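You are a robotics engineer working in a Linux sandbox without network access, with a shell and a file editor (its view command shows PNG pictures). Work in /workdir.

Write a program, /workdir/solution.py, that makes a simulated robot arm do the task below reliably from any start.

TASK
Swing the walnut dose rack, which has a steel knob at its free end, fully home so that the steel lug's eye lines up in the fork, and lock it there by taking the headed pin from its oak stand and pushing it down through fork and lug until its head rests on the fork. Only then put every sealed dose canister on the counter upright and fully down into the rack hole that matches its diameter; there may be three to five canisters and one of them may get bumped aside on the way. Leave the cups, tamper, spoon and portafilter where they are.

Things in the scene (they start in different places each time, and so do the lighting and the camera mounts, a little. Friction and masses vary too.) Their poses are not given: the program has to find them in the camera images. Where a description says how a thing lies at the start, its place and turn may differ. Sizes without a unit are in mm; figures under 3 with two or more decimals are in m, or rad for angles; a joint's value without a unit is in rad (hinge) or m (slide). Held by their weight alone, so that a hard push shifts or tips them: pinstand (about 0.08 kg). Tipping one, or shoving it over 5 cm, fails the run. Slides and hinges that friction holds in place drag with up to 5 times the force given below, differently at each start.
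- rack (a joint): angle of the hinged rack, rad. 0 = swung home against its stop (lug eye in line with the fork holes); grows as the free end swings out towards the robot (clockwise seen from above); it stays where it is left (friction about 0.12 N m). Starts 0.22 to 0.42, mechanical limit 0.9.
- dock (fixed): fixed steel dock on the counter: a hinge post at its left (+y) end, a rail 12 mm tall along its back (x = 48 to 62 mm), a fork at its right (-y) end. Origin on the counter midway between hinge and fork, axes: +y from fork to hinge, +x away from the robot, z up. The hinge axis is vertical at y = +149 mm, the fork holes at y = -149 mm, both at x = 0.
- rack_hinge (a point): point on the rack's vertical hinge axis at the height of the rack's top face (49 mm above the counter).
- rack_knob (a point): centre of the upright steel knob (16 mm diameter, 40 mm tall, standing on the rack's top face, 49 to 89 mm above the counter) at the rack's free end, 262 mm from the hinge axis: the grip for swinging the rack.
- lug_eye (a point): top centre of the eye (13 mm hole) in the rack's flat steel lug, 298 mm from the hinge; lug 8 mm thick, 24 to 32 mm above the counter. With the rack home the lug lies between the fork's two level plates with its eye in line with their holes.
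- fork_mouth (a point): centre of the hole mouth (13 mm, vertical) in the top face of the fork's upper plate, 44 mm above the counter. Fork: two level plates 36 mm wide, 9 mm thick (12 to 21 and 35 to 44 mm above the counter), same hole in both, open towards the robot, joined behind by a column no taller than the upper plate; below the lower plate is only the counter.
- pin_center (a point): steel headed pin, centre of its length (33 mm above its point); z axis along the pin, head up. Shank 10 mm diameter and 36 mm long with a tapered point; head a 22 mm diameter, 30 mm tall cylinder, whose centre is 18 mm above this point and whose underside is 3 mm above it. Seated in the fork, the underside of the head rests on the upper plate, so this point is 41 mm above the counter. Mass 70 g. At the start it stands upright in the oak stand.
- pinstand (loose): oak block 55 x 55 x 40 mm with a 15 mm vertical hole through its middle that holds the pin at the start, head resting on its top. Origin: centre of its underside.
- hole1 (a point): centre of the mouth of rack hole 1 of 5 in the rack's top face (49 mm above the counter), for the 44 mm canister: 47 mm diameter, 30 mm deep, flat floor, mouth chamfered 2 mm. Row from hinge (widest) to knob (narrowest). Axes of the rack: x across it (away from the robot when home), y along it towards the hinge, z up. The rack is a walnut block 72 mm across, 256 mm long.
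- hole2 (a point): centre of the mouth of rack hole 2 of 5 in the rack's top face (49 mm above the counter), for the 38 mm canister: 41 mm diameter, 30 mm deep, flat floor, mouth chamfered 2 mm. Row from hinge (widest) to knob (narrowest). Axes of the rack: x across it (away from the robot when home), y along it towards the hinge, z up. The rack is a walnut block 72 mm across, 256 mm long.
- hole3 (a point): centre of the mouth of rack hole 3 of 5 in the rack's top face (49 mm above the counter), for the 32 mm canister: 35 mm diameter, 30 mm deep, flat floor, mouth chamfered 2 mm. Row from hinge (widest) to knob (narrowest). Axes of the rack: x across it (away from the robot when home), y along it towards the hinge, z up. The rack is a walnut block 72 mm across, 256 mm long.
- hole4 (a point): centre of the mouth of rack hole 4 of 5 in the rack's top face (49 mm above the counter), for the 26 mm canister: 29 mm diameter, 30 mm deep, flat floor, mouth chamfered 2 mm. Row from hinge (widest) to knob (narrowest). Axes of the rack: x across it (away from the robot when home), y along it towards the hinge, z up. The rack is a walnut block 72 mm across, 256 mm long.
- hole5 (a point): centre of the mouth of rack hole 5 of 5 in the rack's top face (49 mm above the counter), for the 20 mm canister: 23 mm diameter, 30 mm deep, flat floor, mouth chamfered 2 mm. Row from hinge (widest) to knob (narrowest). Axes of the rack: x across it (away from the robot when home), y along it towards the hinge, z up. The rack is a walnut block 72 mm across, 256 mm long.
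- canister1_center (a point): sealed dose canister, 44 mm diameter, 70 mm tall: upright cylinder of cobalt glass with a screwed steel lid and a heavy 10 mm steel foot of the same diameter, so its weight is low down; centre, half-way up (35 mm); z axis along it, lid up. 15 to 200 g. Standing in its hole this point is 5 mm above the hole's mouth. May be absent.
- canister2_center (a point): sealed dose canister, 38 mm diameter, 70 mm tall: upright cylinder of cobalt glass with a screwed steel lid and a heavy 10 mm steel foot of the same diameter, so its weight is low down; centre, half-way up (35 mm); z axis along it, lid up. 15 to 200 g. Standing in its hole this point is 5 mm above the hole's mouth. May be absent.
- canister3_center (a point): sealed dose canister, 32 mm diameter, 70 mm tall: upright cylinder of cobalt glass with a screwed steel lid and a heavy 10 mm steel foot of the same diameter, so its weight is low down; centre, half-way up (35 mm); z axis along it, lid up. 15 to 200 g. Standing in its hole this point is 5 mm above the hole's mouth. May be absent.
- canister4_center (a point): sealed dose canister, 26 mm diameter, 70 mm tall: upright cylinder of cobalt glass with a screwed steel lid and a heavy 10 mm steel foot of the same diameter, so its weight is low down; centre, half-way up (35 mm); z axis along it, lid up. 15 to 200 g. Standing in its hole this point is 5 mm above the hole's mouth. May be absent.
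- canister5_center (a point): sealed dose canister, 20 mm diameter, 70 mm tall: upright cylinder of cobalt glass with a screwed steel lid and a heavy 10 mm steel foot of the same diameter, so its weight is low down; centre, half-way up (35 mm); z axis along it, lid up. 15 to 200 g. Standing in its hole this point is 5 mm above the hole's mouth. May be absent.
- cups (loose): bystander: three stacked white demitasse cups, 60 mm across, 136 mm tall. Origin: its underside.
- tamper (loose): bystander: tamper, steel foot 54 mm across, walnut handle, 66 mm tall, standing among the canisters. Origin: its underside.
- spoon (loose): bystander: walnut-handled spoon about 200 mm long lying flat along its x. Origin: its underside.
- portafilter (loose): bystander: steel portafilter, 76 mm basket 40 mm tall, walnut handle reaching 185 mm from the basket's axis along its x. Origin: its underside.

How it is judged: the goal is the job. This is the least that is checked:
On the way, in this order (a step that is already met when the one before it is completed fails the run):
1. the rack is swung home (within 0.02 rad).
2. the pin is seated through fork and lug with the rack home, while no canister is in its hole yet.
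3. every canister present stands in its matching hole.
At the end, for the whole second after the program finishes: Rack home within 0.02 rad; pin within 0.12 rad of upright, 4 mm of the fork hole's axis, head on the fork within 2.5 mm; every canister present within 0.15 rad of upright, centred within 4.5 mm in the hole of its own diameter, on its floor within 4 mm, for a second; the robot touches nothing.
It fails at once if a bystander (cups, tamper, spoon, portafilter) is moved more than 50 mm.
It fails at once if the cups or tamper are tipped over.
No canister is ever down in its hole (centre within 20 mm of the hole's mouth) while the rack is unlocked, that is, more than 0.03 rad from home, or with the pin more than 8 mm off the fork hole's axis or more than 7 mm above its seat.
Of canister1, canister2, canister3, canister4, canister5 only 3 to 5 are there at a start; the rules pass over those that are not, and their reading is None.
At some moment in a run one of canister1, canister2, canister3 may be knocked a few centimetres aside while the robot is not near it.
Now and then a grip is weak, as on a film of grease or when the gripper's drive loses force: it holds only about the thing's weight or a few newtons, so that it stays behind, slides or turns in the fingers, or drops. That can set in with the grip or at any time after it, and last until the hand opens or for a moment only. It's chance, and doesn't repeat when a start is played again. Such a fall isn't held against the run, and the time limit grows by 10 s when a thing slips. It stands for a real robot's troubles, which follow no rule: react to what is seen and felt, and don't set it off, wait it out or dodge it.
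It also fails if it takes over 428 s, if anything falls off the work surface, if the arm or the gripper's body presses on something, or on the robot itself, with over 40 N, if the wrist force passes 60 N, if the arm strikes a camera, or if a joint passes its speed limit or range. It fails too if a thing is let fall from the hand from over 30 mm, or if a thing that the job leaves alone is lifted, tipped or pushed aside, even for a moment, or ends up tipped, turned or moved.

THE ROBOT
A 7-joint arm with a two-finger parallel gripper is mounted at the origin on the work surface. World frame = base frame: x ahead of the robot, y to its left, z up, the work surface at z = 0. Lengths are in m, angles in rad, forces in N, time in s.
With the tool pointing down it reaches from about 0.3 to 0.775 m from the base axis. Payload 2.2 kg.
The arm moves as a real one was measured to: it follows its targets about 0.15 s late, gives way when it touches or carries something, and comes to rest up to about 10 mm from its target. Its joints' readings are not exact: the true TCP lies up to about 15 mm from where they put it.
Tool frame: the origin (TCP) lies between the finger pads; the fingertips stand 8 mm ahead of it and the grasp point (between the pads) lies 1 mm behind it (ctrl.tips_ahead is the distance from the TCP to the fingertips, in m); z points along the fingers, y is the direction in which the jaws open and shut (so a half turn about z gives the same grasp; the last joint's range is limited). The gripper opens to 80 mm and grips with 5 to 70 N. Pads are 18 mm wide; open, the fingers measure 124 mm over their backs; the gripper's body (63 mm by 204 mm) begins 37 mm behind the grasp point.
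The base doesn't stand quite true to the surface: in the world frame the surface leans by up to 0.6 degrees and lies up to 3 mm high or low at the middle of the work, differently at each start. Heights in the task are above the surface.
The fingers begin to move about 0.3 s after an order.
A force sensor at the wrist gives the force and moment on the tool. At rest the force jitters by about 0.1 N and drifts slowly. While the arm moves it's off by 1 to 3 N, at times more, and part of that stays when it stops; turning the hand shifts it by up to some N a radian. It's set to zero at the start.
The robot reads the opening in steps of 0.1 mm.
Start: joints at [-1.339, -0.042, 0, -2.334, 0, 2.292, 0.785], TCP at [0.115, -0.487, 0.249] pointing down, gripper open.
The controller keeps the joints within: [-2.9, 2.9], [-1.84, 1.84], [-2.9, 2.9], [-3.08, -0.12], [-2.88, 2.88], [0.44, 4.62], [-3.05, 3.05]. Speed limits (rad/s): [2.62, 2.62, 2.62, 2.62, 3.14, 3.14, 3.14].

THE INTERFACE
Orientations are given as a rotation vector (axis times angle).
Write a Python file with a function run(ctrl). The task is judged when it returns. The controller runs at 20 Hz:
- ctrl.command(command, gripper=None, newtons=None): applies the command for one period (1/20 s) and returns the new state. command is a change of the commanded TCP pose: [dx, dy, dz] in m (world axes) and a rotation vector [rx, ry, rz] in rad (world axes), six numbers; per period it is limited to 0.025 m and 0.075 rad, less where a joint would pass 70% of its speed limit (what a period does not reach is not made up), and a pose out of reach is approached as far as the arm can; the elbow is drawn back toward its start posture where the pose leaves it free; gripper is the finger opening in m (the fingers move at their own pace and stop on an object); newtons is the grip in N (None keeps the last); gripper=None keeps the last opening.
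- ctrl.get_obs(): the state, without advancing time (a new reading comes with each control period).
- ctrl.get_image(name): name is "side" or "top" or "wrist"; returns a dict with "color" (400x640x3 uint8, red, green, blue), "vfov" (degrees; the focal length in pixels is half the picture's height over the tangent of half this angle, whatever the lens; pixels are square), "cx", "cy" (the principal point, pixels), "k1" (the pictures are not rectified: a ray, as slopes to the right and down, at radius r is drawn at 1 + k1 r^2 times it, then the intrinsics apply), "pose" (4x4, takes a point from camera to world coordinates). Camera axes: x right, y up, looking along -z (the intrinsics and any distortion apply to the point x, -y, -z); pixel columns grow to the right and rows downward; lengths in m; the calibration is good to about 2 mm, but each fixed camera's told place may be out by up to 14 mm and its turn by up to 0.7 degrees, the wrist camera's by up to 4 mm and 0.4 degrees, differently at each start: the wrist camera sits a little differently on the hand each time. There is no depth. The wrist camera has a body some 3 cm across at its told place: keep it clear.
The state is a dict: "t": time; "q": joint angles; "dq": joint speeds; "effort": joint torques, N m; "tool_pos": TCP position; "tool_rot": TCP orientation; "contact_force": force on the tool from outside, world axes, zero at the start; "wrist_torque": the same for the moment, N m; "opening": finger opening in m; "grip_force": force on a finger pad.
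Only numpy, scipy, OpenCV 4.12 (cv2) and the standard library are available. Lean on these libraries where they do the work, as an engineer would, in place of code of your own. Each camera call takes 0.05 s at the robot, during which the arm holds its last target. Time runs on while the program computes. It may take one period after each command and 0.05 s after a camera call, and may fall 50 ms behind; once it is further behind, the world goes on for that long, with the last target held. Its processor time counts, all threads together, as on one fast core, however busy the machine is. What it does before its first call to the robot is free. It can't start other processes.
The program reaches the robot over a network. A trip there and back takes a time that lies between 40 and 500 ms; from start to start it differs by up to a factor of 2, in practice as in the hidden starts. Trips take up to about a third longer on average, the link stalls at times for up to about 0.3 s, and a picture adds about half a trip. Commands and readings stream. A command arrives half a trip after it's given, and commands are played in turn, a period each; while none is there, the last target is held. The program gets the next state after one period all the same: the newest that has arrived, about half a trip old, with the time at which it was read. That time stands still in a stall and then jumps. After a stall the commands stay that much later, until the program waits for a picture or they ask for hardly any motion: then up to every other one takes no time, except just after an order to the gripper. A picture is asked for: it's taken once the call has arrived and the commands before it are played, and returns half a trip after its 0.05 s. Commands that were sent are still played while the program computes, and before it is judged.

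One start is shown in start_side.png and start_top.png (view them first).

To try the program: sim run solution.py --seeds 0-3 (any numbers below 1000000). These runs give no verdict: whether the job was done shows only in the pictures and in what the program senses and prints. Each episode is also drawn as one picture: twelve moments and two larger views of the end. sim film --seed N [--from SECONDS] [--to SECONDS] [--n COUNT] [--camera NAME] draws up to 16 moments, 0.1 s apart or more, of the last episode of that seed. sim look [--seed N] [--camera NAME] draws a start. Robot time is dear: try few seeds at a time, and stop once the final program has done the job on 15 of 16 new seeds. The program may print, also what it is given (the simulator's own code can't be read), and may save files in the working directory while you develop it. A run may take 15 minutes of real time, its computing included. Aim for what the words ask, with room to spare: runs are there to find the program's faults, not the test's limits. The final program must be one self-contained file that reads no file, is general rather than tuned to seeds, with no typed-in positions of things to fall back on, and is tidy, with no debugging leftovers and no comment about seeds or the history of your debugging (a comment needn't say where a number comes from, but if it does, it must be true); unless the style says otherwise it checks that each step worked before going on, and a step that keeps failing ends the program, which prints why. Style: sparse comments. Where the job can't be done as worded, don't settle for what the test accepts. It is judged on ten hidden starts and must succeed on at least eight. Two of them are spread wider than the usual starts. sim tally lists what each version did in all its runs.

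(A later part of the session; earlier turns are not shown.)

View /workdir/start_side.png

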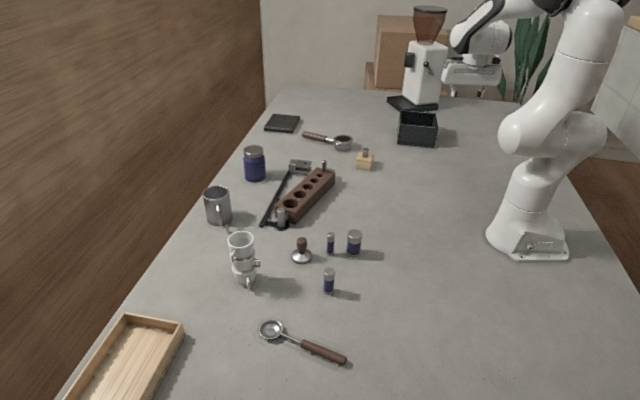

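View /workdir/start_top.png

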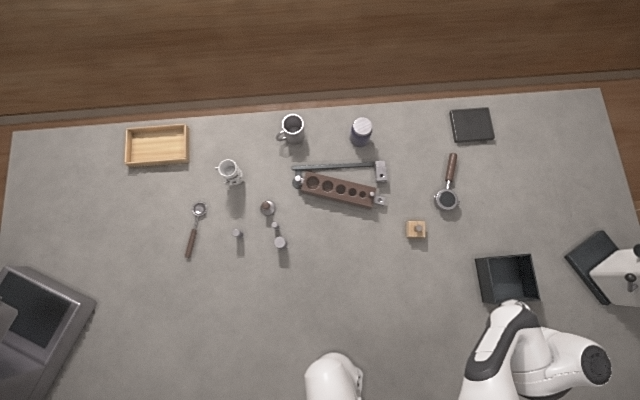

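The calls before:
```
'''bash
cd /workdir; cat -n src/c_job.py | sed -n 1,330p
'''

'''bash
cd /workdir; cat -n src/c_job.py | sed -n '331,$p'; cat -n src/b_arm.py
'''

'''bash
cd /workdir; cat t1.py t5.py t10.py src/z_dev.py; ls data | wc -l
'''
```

```text
     1	
     2	
     3	def surface_points(obstacles):
     4	    """Points on the obstacles, which are upright cylinders given as rows of x, y, radius, top."""
     5	    ring = direction(np.linspace(0, 2 * np.pi, 20, endpoint=False))
     6	    return np.concatenate([np.c_[[x, y] + scale * radius * ring, np.full(len(ring), z)]
     7	                           for x, y, radius, top in obstacles
     8	                           for scale, z in [(0.5, top), *((1, z) for z in np.arange(top, 0, -0.012))]])
     9	
    10	
    11	def hand_clearance(pose, opening, points):
    12	    """Smallest gap from the hand to the points, and from all but its fingertips to the counter."""
    13	    # Boxes in the tool frame: fingertips, fingers, body, camera, wrist.
    14	    widths = np.array([opening / 2 + 0.016, opening / 2 + 0.024, 0.102, 0.028, 0.05])
    15	    low = np.c_[[-0.010, -0.012, -0.032, 0.030, -0.05], -widths, [-0.012, -0.036, -0.11, -0.11, -0.25]]
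    16	    high = np.c_[[0.010, 0.012, 0.032, 0.097, 0.05], widths, [0.010, -0.012, -0.036, -0.066, -0.10]]
    17	    T = hand_frame(pose)
    18	    local = apply(inv(T), points)[:, None]
    19	    outside = np.maximum(np.maximum(low - local, local - high), 0)
    20	    lowest = T[2, 3] + np.minimum(low * T[2, :3], high * T[2, :3]).sum(1)[1:].min()
    21	    return min(np.sqrt((outside ** 2).sum(-1).min(initial=1)), lowest)
    22	
    23	
    24	def reachable(pose):
    25	    """Within reach and the last joint's range, and not leaning far towards the base."""
    26	    wrist = apply(hand_frame(pose), [0, 0, -TCP])[:2]
    27	    return (max(0.28, norm(pose[:2]) - 0.1) < norm(wrist) < 0.775
    28	            and abs(pose[3] - heading(wrist) - np.pi / 4) < 2.7 - 0.6 * abs(pose[4]))
    29	
    30	
    31	def best_pose(poses, costs, opening, obstacles):
    32	    """The hand pose that best trades room to spare against its cost."""
    33	    # The cups' radius allows for a handle on every side; that allowance is the first thing to give.
    34	    for allowance in (0, 0.006, 0.012):
    35	        points = surface_points(obstacles - np.outer(obstacles[:, 3] == CUPS_TOP, [0, 0, allowance, 0]))
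    36	        best, best_value = None, -np.inf
    37	        for k in np.argsort(costs):
    38	            if AMPLE_ROOM - costs[k] > best_value and reachable(poses[k]):
    39	                gap = hand_clearance(poses[k], opening, points[norm(points[:, :2] - poses[k][:2], axis=1) < 0.25])
    40	                if gap > 0.002 and min(gap, AMPLE_ROOM) - costs[k] > best_value:
    41	                    best, best_value = np.array(poses[k]), min(gap, AMPLE_ROOM) - costs[k]
    42	        if best is not None:
    43	            return best
    44	    raise NoRoom(f"no room for the hand near {np.round(poses[0][:3], 3).tolist()}")
    45	
    46	
    47	def detour(start, end, radius, obstacles):
    48	    """A via point that keeps a carried thing from passing over others, above all tall ones."""
    49	    offsets = np.stack(np.meshgrid(*[np.linspace(-0.24, 0.24, 17)] * 2), -1).reshape(-1, 2)
    50	    vias = (start + end) / 2 + offsets
    51	    weights = np.where(obstacles[:, 3] > CARRY_HEIGHT - 0.005, 10000, 4000 * obstacles[:, 3])
    52	
    53	    def cost(via):
    54	        path = np.r_[np.linspace(start, via, 25), np.linspace(via, end, 25)]
    55	        lengths = np.repeat([norm(via - start), norm(end - via)], 25) / 25
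    56	        overlap = np.maximum(radius + 0.02 + obstacles[:, 2] - cdist(path, obstacles[:, :2]), 0)
    57	        return lengths @ (1 + (overlap * weights).max(1))
    58	    return min(vias[abs(norm(vias, axis=1) - 0.53) < 0.2], key=cost)
    59	
    60	
    61	def is_lying(pose):
    62	    return pose[2, 2] < 0.5
    63	
    64	
    65	def middle_of(thing, pose):
    66	    return apply(pose, [0, 0, thing.top / 2])[:2]
    67	
    68	
    69	def finger_gap(thing):
    70	    return 2 * thing.radius + FINGER_PLAY
    71	
    72	
    73	class Job:
    74	    def __init__(self, ctrl):
    75	        self.arm = Arm(ctrl)
    76	        top = View(ctrl.get_image("top"), rows=400)
    77	        views = self.sweep(SWEEP)
    78	        self.arm.calibration.solve(views)
    79	        try:
    80	            self.locate_fixtures(top, views)
    81	        except Failure as failure:
    82	            self.report(f"{failure}; looking further out")
    83	            views += self.sweep(OUTER_SWEEP)
    84	            self.locate_fixtures(top, views)
    85	        self.poses, self.present, self.loaded = {PIN: self.pin_in_stand}, set(), set()
    86	        self.held = self.in_hand = None
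    87	        self.refresh(views)
    88	        self.report(f"found canisters {sorted(self.present)}, rack open by {self.rack_opening():.3f} rad")
    89	
    90	    def locate_fixtures(self, top, views):
    91	        self.rack = find_rack(views)
    92	        self.fork = find_fork(views, self.rack)
    93	        self.pin_in_stand = find_pin_in_stand(views, self.rack)
    94	        self.bystanders = find_crockery(top, views, self.fork) + find_tools(views, self.rack, self.pin_in_stand)
    95	
    96	    def report(self, text):
    97	        print(f"{self.arm.obs['t']:5.1f} s  {text}")
    98	
    99	    def on_rack(self, along, across=0.0):
   100	        return apply(self.rack, [along, across, 0])[:2]
   101	
   102	    def rack_opening(self):
   103	        return wrap(heading(self.fork[:2, 3] - self.rack[:2, 3]) - heading(self.rack[:2, 0]))
   104	
   105	    def obstacles(self, without=None):
   106	        """Rows of x, y, radius, top for everything but the thing `without`."""
   107	        rows = [*self.bystanders, (*self.on_rack(0), 0.014, 0.064)]
   108	        rows += [(*self.on_rack(along), RACK_HALF_WIDTH, RACK_TOP) for along in np.linspace(0.05, 0.246, 9)]
   109	        rows += [(*apply(self.fork, [0, back, 0])[:2], 0.022, FORK_TOP) for back in (0, 0.04)]
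   110	        rows += [(*apply(self.fork, [-along, 0.055, 0])[:2], 0.018, 0.012) for along in np.arange(0, 0.33, 0.02)]
   111	        if without is not KNOB:
   112	            rows.append((*self.on_rack(KNOB_ALONG), KNOB.radius, KNOB.top))
   113	        for thing, pose in self.poses.items():
   114	            if thing is not without:
   115	                size = (thing.top / 2, 2 * thing.radius) if is_lying(pose) else (thing.radius, pose[2, 3] + thing.top)
   116	                rows.append((*middle_of(thing, pose), *size))
   117	        return np.array(rows)
   118	
   119	    def grip_pose(self, thing, base, yaw, pitches=(0, 0.25, -0.25, 0.45, -0.45)):
   120	        """A roomy hand pose for gripping the thing when it is upright at `base`, with a yaw near `yaw`."""
   121	        options = [(turn, pitch) for turn in np.arange(-63, 64) / 10 for pitch in pitches]
   122	        poses = [[*base[:2], base[2] + thing.grip, yaw + turn, pitch] for turn, pitch in options]
   123	        return best_pose(poses, abs(np.array(options)) @ [0.0015, 0.015], finger_gap(thing), self.obstacles(thing))
   124	
   125	    def sweep(self, stations):
   126	        views = []
   127	        for azimuth, radius, z, yaw, pitch in stations:
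   128	            self.arm.move([*(radius * direction(azimuth)), z, azimuth + yaw, pitch])
   129	            views.append(self.arm.look())
   130	        return views
   131	
   132	    def travel(self, pose):
   133	        """Moves the empty hand, over the top of everything unless the straight way is clear."""
   134	        ends, points = np.array([self.arm.target, pose]), surface_points(self.obstacles())
   135	        if all(hand_clearance(step, 0.08, points) > 0.012 for step in np.linspace(*ends, 20)):
   136	            self.arm.move(pose)
   137	        else:
   138	            ends[:, 2] = np.maximum(ends[:, 2], TRAVEL_HEIGHT)
   139	            self.arm.move(*ends, pose)
   140	
   141	    def rise(self, distance, speed):
   142	        self.arm.move(self.arm.target + [0, 0, distance, 0, 0], speed=speed)
   143	
   144	    def look_from(self, xy, z, yaw, rows=FINGER_ROW):
   145	        xy = xy * np.clip(norm(xy), 0.33, 0.73) / norm(xy)
   146	        self.travel([*xy, z, heading(xy) + np.clip(yaw - heading(xy), -1.95, 3.5), 0])
   147	        return self.arm.look(rows)
   148	
   149	    def look_around(self, xy):
   150	        """Views of a place from both sides and from above."""
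   151	        yaw = heading(xy) + np.clip(self.arm.target[3] - heading(xy), -1.5, 3)
   152	        return [self.look_from(apply(upright(*xy, 0, yaw), [*offset, 0])[:2], 0.23, yaw)
   153	                for offset in ((0.02, 0.07), (-0.07, 0), (0.02, -0.07))]
   154	
   155	    def refresh(self, views):
   156	        """Updates the canisters standing on the counter; returns the sizes not seen where they were."""
   157	        doubtful = {}
   158	        for d in self.present - self.loaded:
   159	            pose = self.poses.get(CANISTERS[d])
   160	            if pose is not None and not is_lying(pose):
   161	                seen, score = fit(views, round_outline(CANISTERS[d]), pose, x=0.002, y=0.002)
   162	                if score < 0.22 or norm(seen[:2, 3] - pose[:2, 3]) > 0.004:
   163	                    doubtful[d] = self.poses.pop(CANISTERS[d])
   164	        sizes = {d for d, thing in CANISTERS.items() if thing not in self.poses}
   165	        solid = self.obstacles()
   166	        for d, xy in find_standing(views, sizes, solid[solid[:, 3] > LOW_THINGS]).items():
   167	            if d not in doubtful or norm(xy - doubtful[d][:2, 3]) < 0.15:
   168	                if d in doubtful: self.report(f"DBG {d} now at {xy*1e3}, was {doubtful[d][:2,3]*1e3}")
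   169	                self.poses[CANISTERS[d]] = upright(*xy)
   170	                self.present.add(d)
   171	                doubtful.pop(d, None)
   172	        self.poses.update({CANISTERS[d]: pose for d, pose in doubtful.items()})
   173	        return set(doubtful)
   174	
   175	    def grasp(self, thing, pose, newtons):
   176	        """Lowers the open hand from above to `pose` and closes it."""
   177	        arm = self.arm
   178	        arm.step(gripper=finger_gap(thing))
   179	        self.travel([*pose[:2], arm.target[2], *pose[3:]])
   180	        if not arm.settle(0.002, 6.0):
   181	            raise Setback("could not be reached")
   182	        arm.zero_force()
   183	
   184	        def blocked():
   185	            return arm.force[2] > 6
   186	        if arm.move(pose, speed=0.04, stop=blocked):
   187	            arm.settle(0.001, 2.0, blocked)
   188	        if blocked():
   189	            raise Setback("was hit on the way down")
   190	        if abs(arm.fingers(0.0, newtons) - 2 * thing.radius) > 0.0028:
   191	            raise Setback("was missed by the fingers")
   192	
   193	    def let_go(self, thing):
   194	        self.arm.fingers(finger_gap(thing))
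   195	        self.held = None
   196	        self.arm.relax()
   197	        self.rise(0.05, 0.08)
   198	
   199	    def measure_rack(self, views, swing):
   200	        turned, score = fit(views, rack_outline, self.rack @ upright(0, 0, 0, swing), yaw=abs(swing) + 0.06)
   201	        if score < 0.2:
   202	            raise Failure("lost sight of the rack")
   203	        self.rack = fit(views, rack_outline, turned, x=0.002, y=0.002, yaw=0.005)[0]
   204	
   205	    def push_knob(self, swing, overtravel):
   206	        arm, start, z = self.arm, heading(self.rack[:2, 0]), KNOB.grip
   207	
   208	        def knob(turn):
   209	            return self.rack[:2, 3] + KNOB_ALONG * direction(start + turn)
   210	
   211	        def jammed():
   212	            return norm(arm.force) > 18
   213	        yaw = self.grip_pose(KNOB, [*knob(swing), 0], start + swing, pitches=[0])[3] - swing
   214	        self.travel([*knob(0), 0.115, yaw, 0])
   215	        self.grasp(KNOB, [*knob(0), z, yaw, 0], 20)
   216	        arm.zero_force()
   217	        *path, end = [[*knob(turn), z, yaw + turn, 0]
   218	                      for turn in [*np.linspace(0, max(swing - 0.03, 0), 8), swing + overtravel]]
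   219	        if arm.move(*path, speed=0.04, stop=jammed) and arm.move(end, speed=0.01, stop=jammed):
   220	            arm.settle(timeout=1.0, stop=jammed)
   221	
   222	    def swing_home(self):
   223	        for attempt in range(4):
   224	            swing = self.rack_opening()
   225	            if abs(swing) < 0.006:
   226	                return
   227	            try:
   228	                self.push_knob(swing, 0.012 + 0.005 * attempt)
   229	            except Setback as setback:
   230	                self.report(f"the knob {setback}")
   231	            self.let_go(KNOB)
   232	            along = heading(self.fork[:2, 3] - self.rack[:2, 3])
   233	            views = [self.look_from(self.fork[:2, 3] - back * direction(along), z, along)
   234	                     for back, z in ((0.1, 0.17), (0.02, 0.15))]
   235	            self.measure_rack(views, swing)
   236	            self.fork = fit(views, fork_outline, self.fork, x=0.002, y=0.002)[0]
   237	            self.report(f"rack is {self.rack_opening():.4f} rad from home")
   238	        if abs(self.rack_opening()) >= 0.006:
   239	            raise Failure("the rack would not swing home")
   240	
   241	    def take(self, thing, hand_pose):
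   242	        """Grips the thing where it is known to be, and checks that it comes along."""
   243	        arm, pose = self.arm, self.poses[thing]
   244	        self.grasp(thing, hand_pose, GRIP)
   245	        if arm.obs["grip_force"] < GRIP / 3:
   246	            raise Setback("is gripped too weakly")
   247	        # The jaws centre the thing and square it up, which leaves its place and turn between them.
   248	        relative = inv(arm.hand) @ pose
   249	        self.in_hand = transform(relative[:3, 3] * [1, 0, 1], (0, np.arctan2(relative[0, 2], relative[2, 2]), 0))
   250	        self.held = thing
   251	        self.rise(0.02, 0.05)
   252	        if self.check_hold() > 0.003 and not is_lying(pose):
   253	            self.lower(pose[2, 3])
   254	            raise Setback("slid in the fingers")
   255	        del self.poses[thing]
   256	
   257	    def pick_standing(self, thing, yaw):
   258	        pose = self.poses[thing]
   259	        grip = self.grip_pose(thing, pose[:3, 3], yaw)
   260	        view = self.look_from(pose[:2, 3] - 0.01 * direction(grip[3]), pose[2, 3] + 0.12, grip[3], rows=330)
   261	        self.poses[thing], score = fit([view], round_outline(thing), pose, x=0.004, y=0.004)
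   262	        self.report(f"DBG pick {thing.name} score {score:.2f} moved {(self.poses[thing]-pose)[:2,3]*1e3} grip {grip[3]:.2f} {grip[4]}")
   263	        if score < 0.18:
   264	            raise Setback("is not where it was")
   265	        grip[:2] = self.poses[thing][:2, 3]
   266	        self.take(thing, grip)
   267	
   268	    def leaning_grip(self, thing, pose):
   269	        """A grip on a lying thing, leaning over its top end so that a quarter turn stands it up."""
   270	        x, y, z = apply(pose, [0, 0, thing.grip + 0.004])
   271	        poses = [[x, y, max(z, LOWEST_GRIP), heading(pose[:2, 2]) + flips * np.pi, pitch]
   272	                 for flips in range(-2, 3) for pitch in ((-0.8,) if flips % 2 else (0.5, 0.65))]
   273	        costs = [0.01 * abs(pose[4] - 0.65) for pose in poses]
   274	        return best_pose(poses, costs, finger_gap(thing), self.obstacles(thing))
   275	
   276	    def free_spots(self, without=None):
   277	        """Open places on the counter, the nearest to the hand first."""
   278	        spots = [radius * direction(azimuth) for radius in (0.40, 0.47) for azimuth in np.arange(-0.7, 0.9, 0.1)]
   279	        spots = [spot for spot in spots if is_free(spot, 0.09, self.obstacles(without))]
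   280	        if not spots:
   281	            raise Failure("there is no open place on the counter")
   282	        return sorted(spots, key=lambda spot: norm(spot - self.arm.target[:2]))
   283	
   284	    def inspect_lying(self, thing):
   285	        middle = middle_of(thing, self.poses[thing])
   286	        views = [self.look_from(middle - 0.05 * direction(self.arm.target[3]), 0.16, self.arm.target[3])]
   287	        pose = find_lying(views, thing, [middle], 0.016, self.obstacles(thing))
   288	        if pose is None:
   289	            raise Setback("is not where it was")
   290	        self.poses[thing] = pose
   291	
   292	    def shift_lying(self, thing):
   293	        """Moves a lying thing, gripped from straight above, to where a leaning hand has room."""
   294	        arm, pose = self.arm, self.poses[thing]
   295	        x, y, z = apply(pose, [0, 0, (thing.base + thing.top) / 2])
   296	        z = max(z, LOWEST_GRIP + 0.0015)
   297	        # Jaws that come at it askew turn it square as they close.
   298	        options = list(product(heading(pose[:2, 2]) + np.arange(-2, 3) * np.pi, (0, 0.25, -0.25, 0.5, -0.5)))
   299	        costs = [0.001 * abs(yaw - heading([x, y]) - 1) + 0.01 * abs(skew) for yaw, skew in options]
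   300	        grip = best_pose([[x, y, z, yaw + skew, 0] for yaw, skew in options], costs, finger_gap(thing),
   301	                         self.obstacles(thing))
   302	        skew = wrap(2 * (grip[3] - heading(pose[:2, 2]))) / 2
   303	        pose = self.poses[thing] = upright(x, y, 0, skew) @ upright(-x, -y) @ pose
   304	        places = [(spot, heading(spot) + turn) for spot in self.free_spots(thing)[:12] for turn in (0, 0.8, 1.6, 2.4)]
   305	        for spot, yaw in places:
   306	            moved = hand_frame([*spot, z, yaw, 0]) @ inv(hand_frame(grip)) @ pose
   307	            with suppress(NoRoom):
   308	                self.leaning_grip(thing, moved)
   309	                break
   310	        else:
   311	            raise Failure(f"there is no room to stand the {thing.name} up")
   312	        self.travel([x, y, 0.1, grip[3], 0])
   313	        self.take(thing, grip)
   314	        if not arm.move([x, y, 0.16, grip[3], 0], [*spot, 0.16, yaw, 0], [*spot, z + HOVER, yaw, 0],
   315	                        speed=CARRY_SPEED, stop=self.dropped):
   316	            raise Setback("slipped out of the fingers")
   317	        arm.settle(0.002)
   318	        self.lower(thing.radius)
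   319	        self.let_go(thing)
   320	        self.poses[thing] = moved
   321	
   322	    def pick_lying(self, thing):
   323	        self.report(f"the {thing.name} lies on its side")
   324	        self.inspect_lying(thing)
   325	        try:
   326	            grip = self.leaning_grip(thing, self.poses[thing])
   327	        except NoRoom:
   328	            self.shift_lying(thing)
   329	            self.inspect_lying(thing)
   330	            grip = self.leaning_grip(thing, self.poses[thing])
```

```text
   331	        self.report(f"DBG lying grip {grip*1e3}")
   332	        self.travel([*grip[:2], 0.08, *grip[3:]])
   333	        self.take(thing, grip)
   334	        self.rise(TRAVEL_HEIGHT - self.arm.target[2], 0.1)
   335	
   336	    def dropped(self):
   337	        return self.arm.obs["opening"] < 2 * self.held.radius - 0.004
   338	
   339	    def check_hold(self):
   340	        """Measures how the held thing sits in the fingers; returns how far its lower end has moved."""
   341	        thing, view = self.held, self.arm.look(rows=395)
   342	        if self.dropped():
   343	            raise Setback("slipped out of the fingers")
   344	        hand, to_grip, outline = self.arm.calibration.hand(view.q), upright(0, 0, thing.grip), round_outline(thing)
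   345	        pose, score = fit([view], outline, hand @ self.in_hand, z=0.02)
   346	        turned, turned_score = fit([view], lambda eye: outline(eye + to_grip[:3, 3]) - to_grip[:3, 3],
   347	                                   hand @ self.in_hand @ to_grip, z=0.02, pitch=0.4)
   348	        if turned_score > score + 0.15:
   349	            pose, score = turned @ inv(to_grip), turned_score
   350	        shift = norm((inv(hand) @ pose - self.in_hand)[:3, 3]) if score > 0.2 else 0.0
   351	        self.report(f"DBG hold shift {shift*1e3:.1f} {score:.2f} {turned_score:.2f} grip {self.arm.obs['grip_force']:.1f}")
   352	        if shift > 0.002:
   353	            self.in_hand = inv(hand) @ pose
   354	        return shift
   355	
   356	    def holding_at(self, xy, z, yaw):
   357	        """The hand pose that holds the thing upright with its lowest point at xy, z."""
   358	        pose = np.array([0, 0, 0, yaw, -np.arctan2(self.in_hand[0, 2], -self.in_hand[2, 2])])
   359	        pose[:3] = [*xy, z] - apply(hand_frame(pose), self.in_hand[:3, 3])
   360	        return pose
   361	
   362	    def placing_yaw(self, xy, z, yaw):
   363	        turns = np.arange(-63, 64) / 10
   364	        poses = [self.holding_at(xy, z, yaw + turn) for turn in turns]
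   365	        return best_pose(poses, 0.0015 * abs(turns), finger_gap(self.held), self.obstacles())[3]
   366	
   367	    def held_point(self):
   368	        return (self.arm.hand @ self.in_hand)[:3, 3]
   369	
   370	    def carry(self, gate, xy, yaw):
   371	        """Takes the held thing to above xy, by way of `gate`."""
   372	        arm, start, first_yaw = self.arm, self.held_point()[:2], self.arm.target[3]
   373	        z = CARRY_HEIGHT if abs(self.holding_at(xy, 0, yaw)[4]) < 0.5 else TRAVEL_HEIGHT - 0.04
   374	        via = detour(start, gate, self.held.radius, self.obstacles())
   375	        share = norm(via - start) / (norm(via - start) + norm(gate - via) + 1e-6)
   376	        path = [(start, z, first_yaw), (via, z, first_yaw + share * (yaw - first_yaw)), (gate, z, yaw),
   377	                (xy, z, yaw), (xy, CARRY_HEIGHT, yaw)]
   378	        arm.zero_force()
   379	        if not arm.move(*[self.holding_at(*point) for point in path], speed=CARRY_SPEED,
   380	                        stop=lambda: self.dropped() or norm(arm.force) > 15):
   381	            if self.dropped():
   382	                raise Setback("slipped out of the fingers")
   383	            raise Failure(f"the {self.held.name} struck something on the way")
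   384	
   385	    def lower(self, z):
   386	        """Lowers the held thing until it rests at height z or sticks, yielding sideways; returns the gap left."""
   387	        arm = self.arm
   388	        arm.zero_force()
   389	        target, gaps = arm.target.copy(), deque(maxlen=24)
   390	        lowest = target[2] - max(self.held_point()[2] - z, 0) - 0.004
   391	        for _ in range(400):
   392	            force = arm.force
   393	            gaps.append(self.held_point()[2] - z)
   394	            if _%6==0 and gaps[-1]>.003 and norm(force)>2: print("   DBG", f"{gaps[-1]*1e3:.1f}", arm.error*1e3, force)
   395	            stuck = len(gaps) == gaps.maxlen and np.ptp(gaps) < 0.0004
   396	            if stuck or self.dropped() or (gaps[-1] < 0.0025 and force[2] > 2) or norm(force) > 30:
   397	                break
   398	            target[:2] += 0.0004 * DT * (force[:2] - np.clip(force[:2], -2, 2))
   399	            if force[2] < 12:
   400	                target[2] = max(target[2] - 0.012 * DT, lowest)
   401	            arm.step(target, learn=norm(force) < 2 and target[2] > lowest)
   402	        self.report(f"DBG lowered gap {gaps[-1]*1e3:.1f} {force}")
   403	        return gaps[-1]
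   404	
   405	    def put_down(self, xy, mouth, floor, yaw):
   406	        """Puts the held thing, already above xy, down through `mouth` onto `floor` and lets go."""
   407	        thing = self.held
   408	        for _ in range(3):
   409	            self.check_hold()
   410	            self.arm.move(self.holding_at(xy, mouth + HOVER, yaw), speed=0.04)
   411	            self.arm.settle(0.0008, 3.0)
   412	            if self.lower(floor) < 0.015 or self.dropped():
   413	                self.let_go(thing)
   414	                self.poses[thing] = upright(*xy, floor)
   415	                return
   416	            self.report(f"the {thing.name} stuck at the mouth")
   417	            self.arm.move(self.holding_at(xy, mouth + 2 * HOVER, yaw), speed=0.04)
   418	        raise Failure(f"the {thing.name} would not go in")
   419	
   420	    def is_seated(self, thing, xy, z, views):
   421	        depth = {"z": 0.008} if len(views) > 1 else {}
   422	        pose, score = fit(views, round_outline(thing), upright(*xy, z), x=0.004, y=0.004, **depth)
   423	        off = pose[:3, 3] - [*xy, z]
   424	        self.report(f"DBG seated {thing.name} {off*1e3} {score:.2f}")
   425	        return score > 0.3 and norm(off[:2]) < 0.0035 and abs(off[2]) < 0.0025
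   426	
   427	    def give_up_grip(self, thing, setback):
   428	        """Opens the hand after a setback; returns where the thing was last known to be."""
   429	        self.report(f"the {thing.name} {setback}")
   430	        last = middle_of(thing, self.poses.pop(thing)) if thing in self.poses else self.held_point()[:2]
   431	        self.let_go(thing)
   432	        return last
   433	
   434	    def find_pin(self, near, eye):
   435	        views = self.look_around(near)
   436	        fits = [fit(views, round_outline(PIN), self.pin_in_stand, x=0.01, y=0.01),
   437	                fit(views, round_outline(PIN), upright(*eye, FORK_TOP - 0.02), x=0.004, y=0.004, z=0.018)]
   438	        pose, score = best_fit(fits)
   439	        if score < 0.28:
   440	            spots = [near + offset for offset in product((-0.12, -0.04, 0.04, 0.12), repeat=2)]
   441	            pose = find_lying(views, PIN, spots, 0.04, self.obstacles())
   442	        if pose is None:
   443	            raise Failure("the pin was lost")
   444	        self.poses[PIN] = pose
   445	
   446	    def lock(self):
   447	        seat = FORK_TOP - PIN.base
   448	        for _ in range(5):
   449	            eye, along = (2 * self.fork[:2, 3] + self.on_rack(EYE_ALONG)) / 3, heading(self.rack[:2, 0])
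   450	            try:
   451	                if is_lying(self.poses[PIN]):
   452	                    self.pick_lying(PIN)
   453	                else:
   454	                    self.pick_standing(PIN, along)
   455	                yaw = self.placing_yaw(eye, seat, along)
   456	                self.carry(eye + 0.03 * direction(along), eye, yaw)
   457	                self.put_down(eye, FORK_TOP, seat, yaw)
   458	            except Setback as setback:
   459	                self.find_pin(self.give_up_grip(PIN, setback), eye)
   460	                if norm(self.poses[PIN][:3, 3] - [*eye, seat]) > 0.005:
   461	                    continue
   462	            views = [self.look_from(eye - back * direction(along), 0.14, along) for back in (0.0, 0.09)]
   463	            self.measure_rack(views, 0)
   464	            if self.is_seated(PIN, eye, seat, views) and abs(self.rack_opening()) < 0.015:
   465	                return self.report("pin seated")
   466	            self.swing_home()
   467	            self.find_pin(eye, eye)
   468	        raise Failure("the pin could not be seated")
   469	
   470	    def find_canister(self, d, near):
   471	        """Looks for a canister that has left its place: in its hole, standing, or on its side."""
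   472	        thing, hole, views = CANISTERS[d], self.on_rack(HOLE_ALONG[d]), self.look_around(near)
   473	        if self.is_seated(thing, hole, HOLE_FLOOR, views):
   474	            self.poses[thing] = upright(*hole, HOLE_FLOOR)
   475	            return self.loaded.add(d)
   476	        self.refresh(views)
   477	        if thing in self.poses:
   478	            return
   479	        spots, obstacles = [], self.obstacles()
   480	        for spot in blue_spots(views, 1.5 * thing.radius):
   481	            if is_free(spot, 0, obstacles) and all(norm(spot - other) > 0.015 for other in spots):
   482	                spots.append(spot)
   483	        standing, score = fit(views, round_outline(thing), upright(*near), x=0.09, y=0.09)
   484	        on_rack, rack_score = fit(views, round_outline(thing), upright(*hole, RACK_TOP), x=0.04, y=0.04)
   485	        if score > 0.3 and is_free(standing[:2, 3], 0, obstacles):
   486	            self.poses[thing] = standing
   487	        elif (lying := find_lying(views, thing, spots[:5], 0.016, obstacles)) is not None:
   488	            self.poses[thing] = lying
   489	        elif rack_score > 0.35 and off_rack(self.rack, on_rack[:2, 3]) == 0:
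   490	            self.poses[thing] = on_rack
   491	
   492	    def stand_up(self, thing):
   493	        self.pick_lying(thing)
   494	        options = [(rank, spot, turn) for rank, spot in enumerate(self.free_spots()) for turn in np.arange(-12, 13) / 2]
   495	        poses = [self.holding_at(spot, 0, self.arm.target[3] + turn) for _, spot, turn in options]
   496	        costs = [0.0003 * rank + 0.001 * abs(turn) for rank, _, turn in options]
   497	        pose = best_pose(poses, costs, finger_gap(thing), self.obstacles())
   498	        spot = apply(hand_frame(pose), self.in_hand[:3, 3])[:2]
   499	        self.carry(spot, spot, pose[3])
   500	        self.put_down(spot, 0, 0, pose[3])
   501	
   502	    def load(self, d):
   503	        thing, hole, yaw = CANISTERS[d], self.on_rack(HOLE_ALONG[d]), heading(self.rack[:2, 0]) + np.pi
   504	        if is_lying(self.poses[thing]):
   505	            self.stand_up(thing)
   506	        base = self.poses[thing][:3, 3]
   507	        if d in self.refresh([self.look_from(base[:2], 0.19, self.grip_pose(thing, base, yaw)[3])]):
   508	            raise Setback("is not where it was")
   509	        self.pick_standing(thing, self.arm.target[3])
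   510	        yaw = self.placing_yaw(hole, HOLE_FLOOR, yaw)
   511	        self.carry(self.on_rack(HOLE_ALONG[d], -0.07), hole, yaw)
   512	        self.put_down(hole, RACK_TOP, HOLE_FLOOR, yaw)
   513	        if not self.is_seated(thing, hole, HOLE_FLOOR, [self.look_from(hole - 0.02 * direction(yaw), 0.16, yaw)]):
   514	            raise Setback("is not seen in its hole")
   515	        self.loaded.add(d)
   516	        self.report(f"{thing.name} loaded")
   517	
   518	    def next_canister(self):
   519	        """Standing ones first, the one nearest its hole before the others, which clears the way."""
   520	        def order(d):
   521	            pose = self.poses[CANISTERS[d]]
   522	            return is_lying(pose), norm(pose[:2, 3] - self.on_rack(HOLE_ALONG[d]))
   523	        return min((d for d in self.present - self.loaded if CANISTERS[d] in self.poses), key=order, default=None)
   524	
   525	    def load_all(self):
   526	        tries = Counter()
   527	        while True:
   528	            if self.next_canister() is None and len(self.loaded) < len(CANISTERS):
   529	                self.rise(0.05, 0.2)
   530	                self.refresh(self.sweep(CLOSING_SWEEP))
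   531	            d = self.next_canister()
   532	            if d is None:
   533	                break
   534	            tries[d] += 1
   535	            if tries[d] > 5:
   536	                raise Failure(f"the {d} mm canister could not be loaded")
   537	            try:
   538	                self.load(d)
   539	            except Setback as setback:
   540	                self.find_canister(d, self.give_up_grip(CANISTERS[d], setback))
   541	        if self.present - self.loaded:
   542	            raise Failure(f"canisters {sorted(self.present - self.loaded)} were lost")
   543	        if len(self.loaded) < 3:
   544	            raise Failure("fewer than three canisters were found")
   545	
   546	
   547	def run(ctrl):
   548	    try:
   549	        job = Job(ctrl)
   550	        job.swing_home()
   551	        job.lock()
   552	        job.load_all()
   553	        job.report(f"done: rack locked, canisters {sorted(job.loaded)} loaded")
   554	    except Failure as failure:
   555	        print(f"stopped: {failure}")
     1	
     2	
     3	class Arm:
     4	    """Calibrated motion with the joints' friction compensated."""
     5	
     6	    def __init__(self, ctrl):
     7	        self.ctrl = ctrl
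     8	        image = ctrl.get_image("wrist")
     9	        self.obs = ctrl.get_obs()
    10	        self.sent = forward(self.obs["q"])
    11	        self.calibration = Calibration(inv(self.sent) @ image["pose"])
    12	        self.target = np.r_[self.sent[:3, 3], heading(self.sent[:2, 0]), 0.0]
    13	        self.push, self.trim = np.zeros(7), np.zeros(6)
    14	        self.still_for = np.zeros(5)
    15	        self.forces = deque([np.zeros(3)], maxlen=3)
    16	        self.tare = np.zeros(3)
    17	
    18	    @property
    19	    def hand(self):
    20	        return self.calibration.hand(self.obs["q"])
    21	
    22	    @property
    23	    def force(self):
    24	        return np.mean(self.forces, axis=0) - self.tare
    25	
    26	    @property
    27	    def error(self):
    28	        return twist(self.hand, hand_frame(self.target))
    29	
    30	    def zero_force(self):
    31	        self.tare = np.mean(self.forces, axis=0)
    32	
    33	    def step(self, target=None, learn=True, **gripper):
    34	        target = self.target if target is None else np.array(target, float)
    35	        self.still_for = (self.still_for + DT) * (abs(target - self.target) < 1e-9)
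    36	        self.target = target
    37	        q, error = self.obs["q"], self.error
    38	        J, flange = jacobian(q, TCP), jacobian(q, FLANGE)
    39	        # Lead each joint by as much as its friction holds it back, in the way it has to turn.
    40	        self.push += 0.4 * (np.clip(np.linalg.pinv(J) @ error / JOINT_TOLERANCE, -1, 1) - self.push)
    41	        stiffness = JOINT_STIFFNESS + flange.T @ FLANGE_STIFFNESS @ flange
    42	        lead = J @ np.linalg.solve(stiffness, JOINT_FRICTION * self.push)
    43	        if learn and self.still_for[[0, 1, 3, 4]].min() > 0.9:
    44	            gains = 0.035 * np.array([1, 1, self.still_for[2] > 0.9, 1, 1, 1])
    45	            limit = TRIM_INPUT * (10 if self.still_for.min() > 2 else 1)
    46	            self.trim += gains * np.clip(error, -limit, limit)
    47	        wanted = displaced(forward(q) @ inv(self.hand) @ hand_frame(target), lead + self.trim)
    48	        command = twist(self.sent, wanted)
    49	        command /= max(1, norm(command[:3]) / 0.02, norm(command[3:]) / 0.065)
    50	        self.sent = displaced(self.sent, command)
    51	        self.obs = self.ctrl.command(command, **gripper)
    52	        self.forces.append(self.obs["contact_force"])
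    53	
    54	    def move(self, *waypoints, speed=0.25, stop=None):
    55	        """Runs through the waypoints with a soft start and end; False if `stop()` ended it."""
    56	        path = np.array([self.target, *waypoints], float)
    57	        legs = np.diff(path, axis=0)
    58	        durations = np.maximum(norm(legs[:, :3], axis=1) / speed, norm(legs[:, 3:] / TURN_RATES, axis=1))
    59	        times = np.r_[0, np.cumsum(durations)]
    60	        clock = np.minimum(np.arange(0, times[-1] + DT, DT), times[-1])
    61	        ramp = 4 + int(speed * 24)
    62	        points = np.array([np.interp(clock, times, column) for column in path.T]).T
    63	        points = np.pad(points, ((ramp // 2, ramp // 2), (0, 0)), "edge")
    64	        for point in uniform_filter1d(points, ramp, axis=0, mode="nearest"):
    65	            self.step(point, learn=not stop or norm(self.force) < 3)
    66	            if stop and stop():
    67	                return False
    68	        self.target = path[-1]
    69	        return True
    70	
    71	    def settle(self, tolerance=0.0006, timeout=3.0, stop=None):
    72	        """Waits until the hand rests at its target; False if it does not or `stop()` ends it."""
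    73	        calm = 0
    74	        for _ in range(round(timeout / DT)):
    75	            self.step(learn=not stop)
    76	            if stop and stop():
    77	                return False
    78	            error = self.error
    79	            near = norm(error[:3]) < tolerance and norm(error[3:]) < 12 * tolerance
    80	            calm = calm + 1 if near and abs(self.obs["dq"]).max() < 0.02 else 0
    81	            if calm >= 3:
    82	                return True
    83	        return False
    84	
    85	    def relax(self):
    86	        """Takes the hand's present place as the target."""
    87	        self.target = np.r_[self.hand[:3, 3], self.target[3:]]
    88	
    89	    def fingers(self, opening, newtons=None):
    90	        self.step(gripper=opening, newtons=newtons, learn=False)
    91	        readings = deque(maxlen=5)
    92	        for k in range(60):
    93	            self.step(learn=False)
    94	            readings.append(self.obs["opening"])
    95	            if k > 18 and np.ptp(readings) < 0.0003:
    96	                break
    97	        return self.obs["opening"]
    98	
    99	    def look(self, rows=FINGER_ROW):
   100	        self.settle(0.003)
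   101	        image = self.ctrl.get_image("wrist")
   102	        self.step()
   103	        # The joint angles of the moment the picture was taken follow from its told pose.
   104	        q = self.obs["q"]
   105	        drift = twist(forward(q), image["pose"] @ inv(self.calibration.told_mount))
   106	        return self.calibration.place(View(image, rows, q + np.linalg.pinv(jacobian(q, TCP)) @ drift))
```

```text
exec(open('src/a_head.py').read())
import pickle,glob,time,sys
np.set_printoptions(precision=4,suppress=True,linewidth=170)
_fit=fit
def fit(v,o,g,**k):
    t=time.time();r=_fit(v,o,g,**k)
    if r[1]>.2 or o.__name__!='outline':print('   fit',o.__name__,(r[0][:3,3]),'moved',(inv(g)@r[0])[:3,3].round(4)*1e3,round(r[1],3),round(time.time()-t,2))
    return r
_gs=glass_share
def glass_share(*a): r=_gs(*a);print('   glass',a[1].name,r);return r
def load(f,n=13):
    I,L=pickle.load(open(f,'rb'))[:2]
    cal=Calibration(inv(forward(L[0]['q']))@I[0][1]['pose'])
    def mk(n,im,k,rows=FINGER_ROW):
        q=L[min(k,len(L)-1)]['q'];v=View(im,rows,q+np.linalg.pinv(jacobian(q,TCP))@twist(forward(q),im['pose']@inv(cal.told_mount)));v.rgb=im['color'];return cal.place(v)
    V=[mk(*i) for i in I[2:2+n]];cal.solve(V);return I,L,cal,V,mk
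if __name__=='__main__':
  for f in sorted(glob.glob('data/s*')):
    t=time.time();I,L,cal,V,mk=load(f);print(f,time.time()-t,cal.offsets*1e3,(cal.mount-cal.told_mount)[:3,3]*1e3)
    rack=find_rack(V);fork=find_fork(V,rack);print(norm(fork[:2,3]-rack[:2,3]))
    print(find_stand(V)[:3,3])
    cups=find_cups(View(I[1][1],400),V);print('cups',cups);S=find_standing(V);print(S);print([(len(b),b.mean(0)) for b in wooden_things(V,.058)[:4]],time.time()-t)
    for r in (.027,.028,.029,.03,.031): print('cupsr',r,_fit(V,lambda e:arc(r,.136),upright(*cups),x=.002,y=.002,z=.002)[1])
    d=max(S)
    print([(z,round(_fit(V,lambda e:arc(d/2000,z/1000,0,heading(e),.9,12),upright(*S[d]),x=.0001)[0][0,3]-S[d][0],4)) for z in()])
    def sc(o,T):
        tot=[]
        for v in V:
            m=o(apply(inv(T),v.pose[:3,3]));p=v.project(apply(T,m));ok=v.sees(p.mean(1));p=p[ok]
            if len(p)<8:continue
            dd=p[:,1]-p[:,0];z=(dd[:,0]+1j*dd[:,1])**2;z/=abs(z);e=sample(v.fine_edges,p.mean(1)[None])[0];tot+=list(e[:,0]*z.real+e[:,1]*z.imag)
        return np.mean(tot)
    print(' '.join(f"{z}:{sc(lambda e:arc(d/2000,z/1000,0,heading(e),.9,12),upright(*S[d])):.2f}" for z in [*range(4,16),*range(44,60),*range(66,74)]))
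  cv2.imwrite('m.png',cv2.resize(np.vstack([np.hstack([v.rgb[...,::-1] for v in V[i:i+4]]) for i in (0,4,8)]),None,fx=.75,fy=.75,interpolation=3))
exec(open('t1.py').read().split("if __name__")[0]);fit=_fit;glass_share=_gs
exec(open('src/c_job.py').read())
import types
for f in sorted(glob.glob('data/r*'))[:14]:
    try:
        I,L,cal,V,mk=load(f,12)
        j=Job.__new__(Job);j.arm=types.SimpleNamespace(obs={'t':0});j.rack=find_rack(V);j.fork=find_fork(V,j.rack);j.pin_in_stand=find_pin_in_stand(V,j.rack)
        j.bystanders=find_crockery(View(I[1][1],400),V,j.fork)+find_tools(V,j.rack,j.pin_in_stand);j.poses={PIN:j.pin_in_stand};j.present=set();j.loaded=set();j.refresh(V)
        j.rack=j.rack@upright(0,0,0,j.rack_opening());a=heading(j.rack[:2,0]);t=time.time();print(f,sorted(j.present),len(j.bystanders))
        def show(th,b,y):
            p=j.grip_pose(th,b,y);return f"{wrap(p[3]-y):.1f}/{p[4]}/{hand_clearance(p,finger_gap(th),surface_points(j.obstacles(th)))*1e3:.0f}"
        print('  knob',show(KNOB,[*j.on_rack(KNOB_ALONG),0],a),'pin',show(PIN,j.pin_in_stand[:3,3],a),show(PIN,[*j.fork[:2,3],.008],a),end=' | ')
        while (d:=j.next_canister()):
            th=CANISTERS[d];print(d,show(th,j.poses[th][:3,3],a+np.pi),show(th,[*j.on_rack(HOLE_ALONG[d]),HOLE_FLOOR],a+np.pi),end=' | ');j.loaded.add(d);j.poses[th]=upright(*j.on_rack(HOLE_ALONG[d]),HOLE_FLOOR)
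        print(round(time.time()-t,1))
    except Failure as e:print(f,'FAIL',e)
exec(open('t1.py').read().split("if __name__")[0]);fit=_fit;glass_share=_gs
exec(open('src/c_job.py').read())
import types,os
ims=[]
for f in sorted(glob.glob('data/r*'),key=os.path.getmtime)[-3:]:
    I,L,cal,V,mk=load(f,12);top=View(I[1][1],400)
    j=Job.__new__(Job);j.arm=types.SimpleNamespace(obs={'t':0});j.locate_fixtures(top,V);j.poses={PIN:j.pin_in_stand};j.present=set();j.loaded=set();j.refresh(V)
    print(f,{t.name:p[:2,3] for t,p in j.poses.items()},[np.round(b,3) for b in j.bystanders if b[3]>.03])
    j.rack=j.rack@upright(0,0,0,j.rack_opening());c=top.overhead(I[1][1]['color'][...,::-1].copy(),.08,.001)
    for x,y,r,h in j.obstacles():
        if h>.03:cv2.circle(c,tuple(np.int32(([x,y]-MAP_CORNER)*1000)),int(r*1000),(0,255,0) if h<.1 else (0,0,255),1)
    ims.append(c.transpose(1,0,2)[::-1,::-1][:620])
    if len(j.present)<3:cv2.imwrite('m2.png',np.vstack([np.hstack([v.rgb[...,::-1] for v in V[i:i+3]]) for i in (6,9)]+[np.hstack([np.dstack([v.blue*255]*3) for v in V[8:11]])]))
cv2.imwrite('m.png',np.vstack(ims))

import pickle,time,os,hashlib
np.set_printoptions(precision=1,suppress=True,linewidth=170)
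class Rec:
    def __init__(s,c): s.c=c;s.I=[];s.L=[]
    def get_obs(s): return s.c.get_obs()
    def command(s,*a,**k): o=s.c.command(*a,**k);s.L.append(o);return o
    def get_image(s,n): im=s.c.get_image(n);s.I.append((n,im,len(s.L)));return im
_run=run
def run(ctrl):
    ctrl=Rec(ctrl)
    try:_run(ctrl)
    finally:
        name='data/r'+hashlib.md5(ctrl.I[1][1]['pose'].tobytes()).hexdigest()[:5]+'.pkl';print('log',name)
        pickle.dump((ctrl.I,ctrl.L),open(name,'wb'))
29
```

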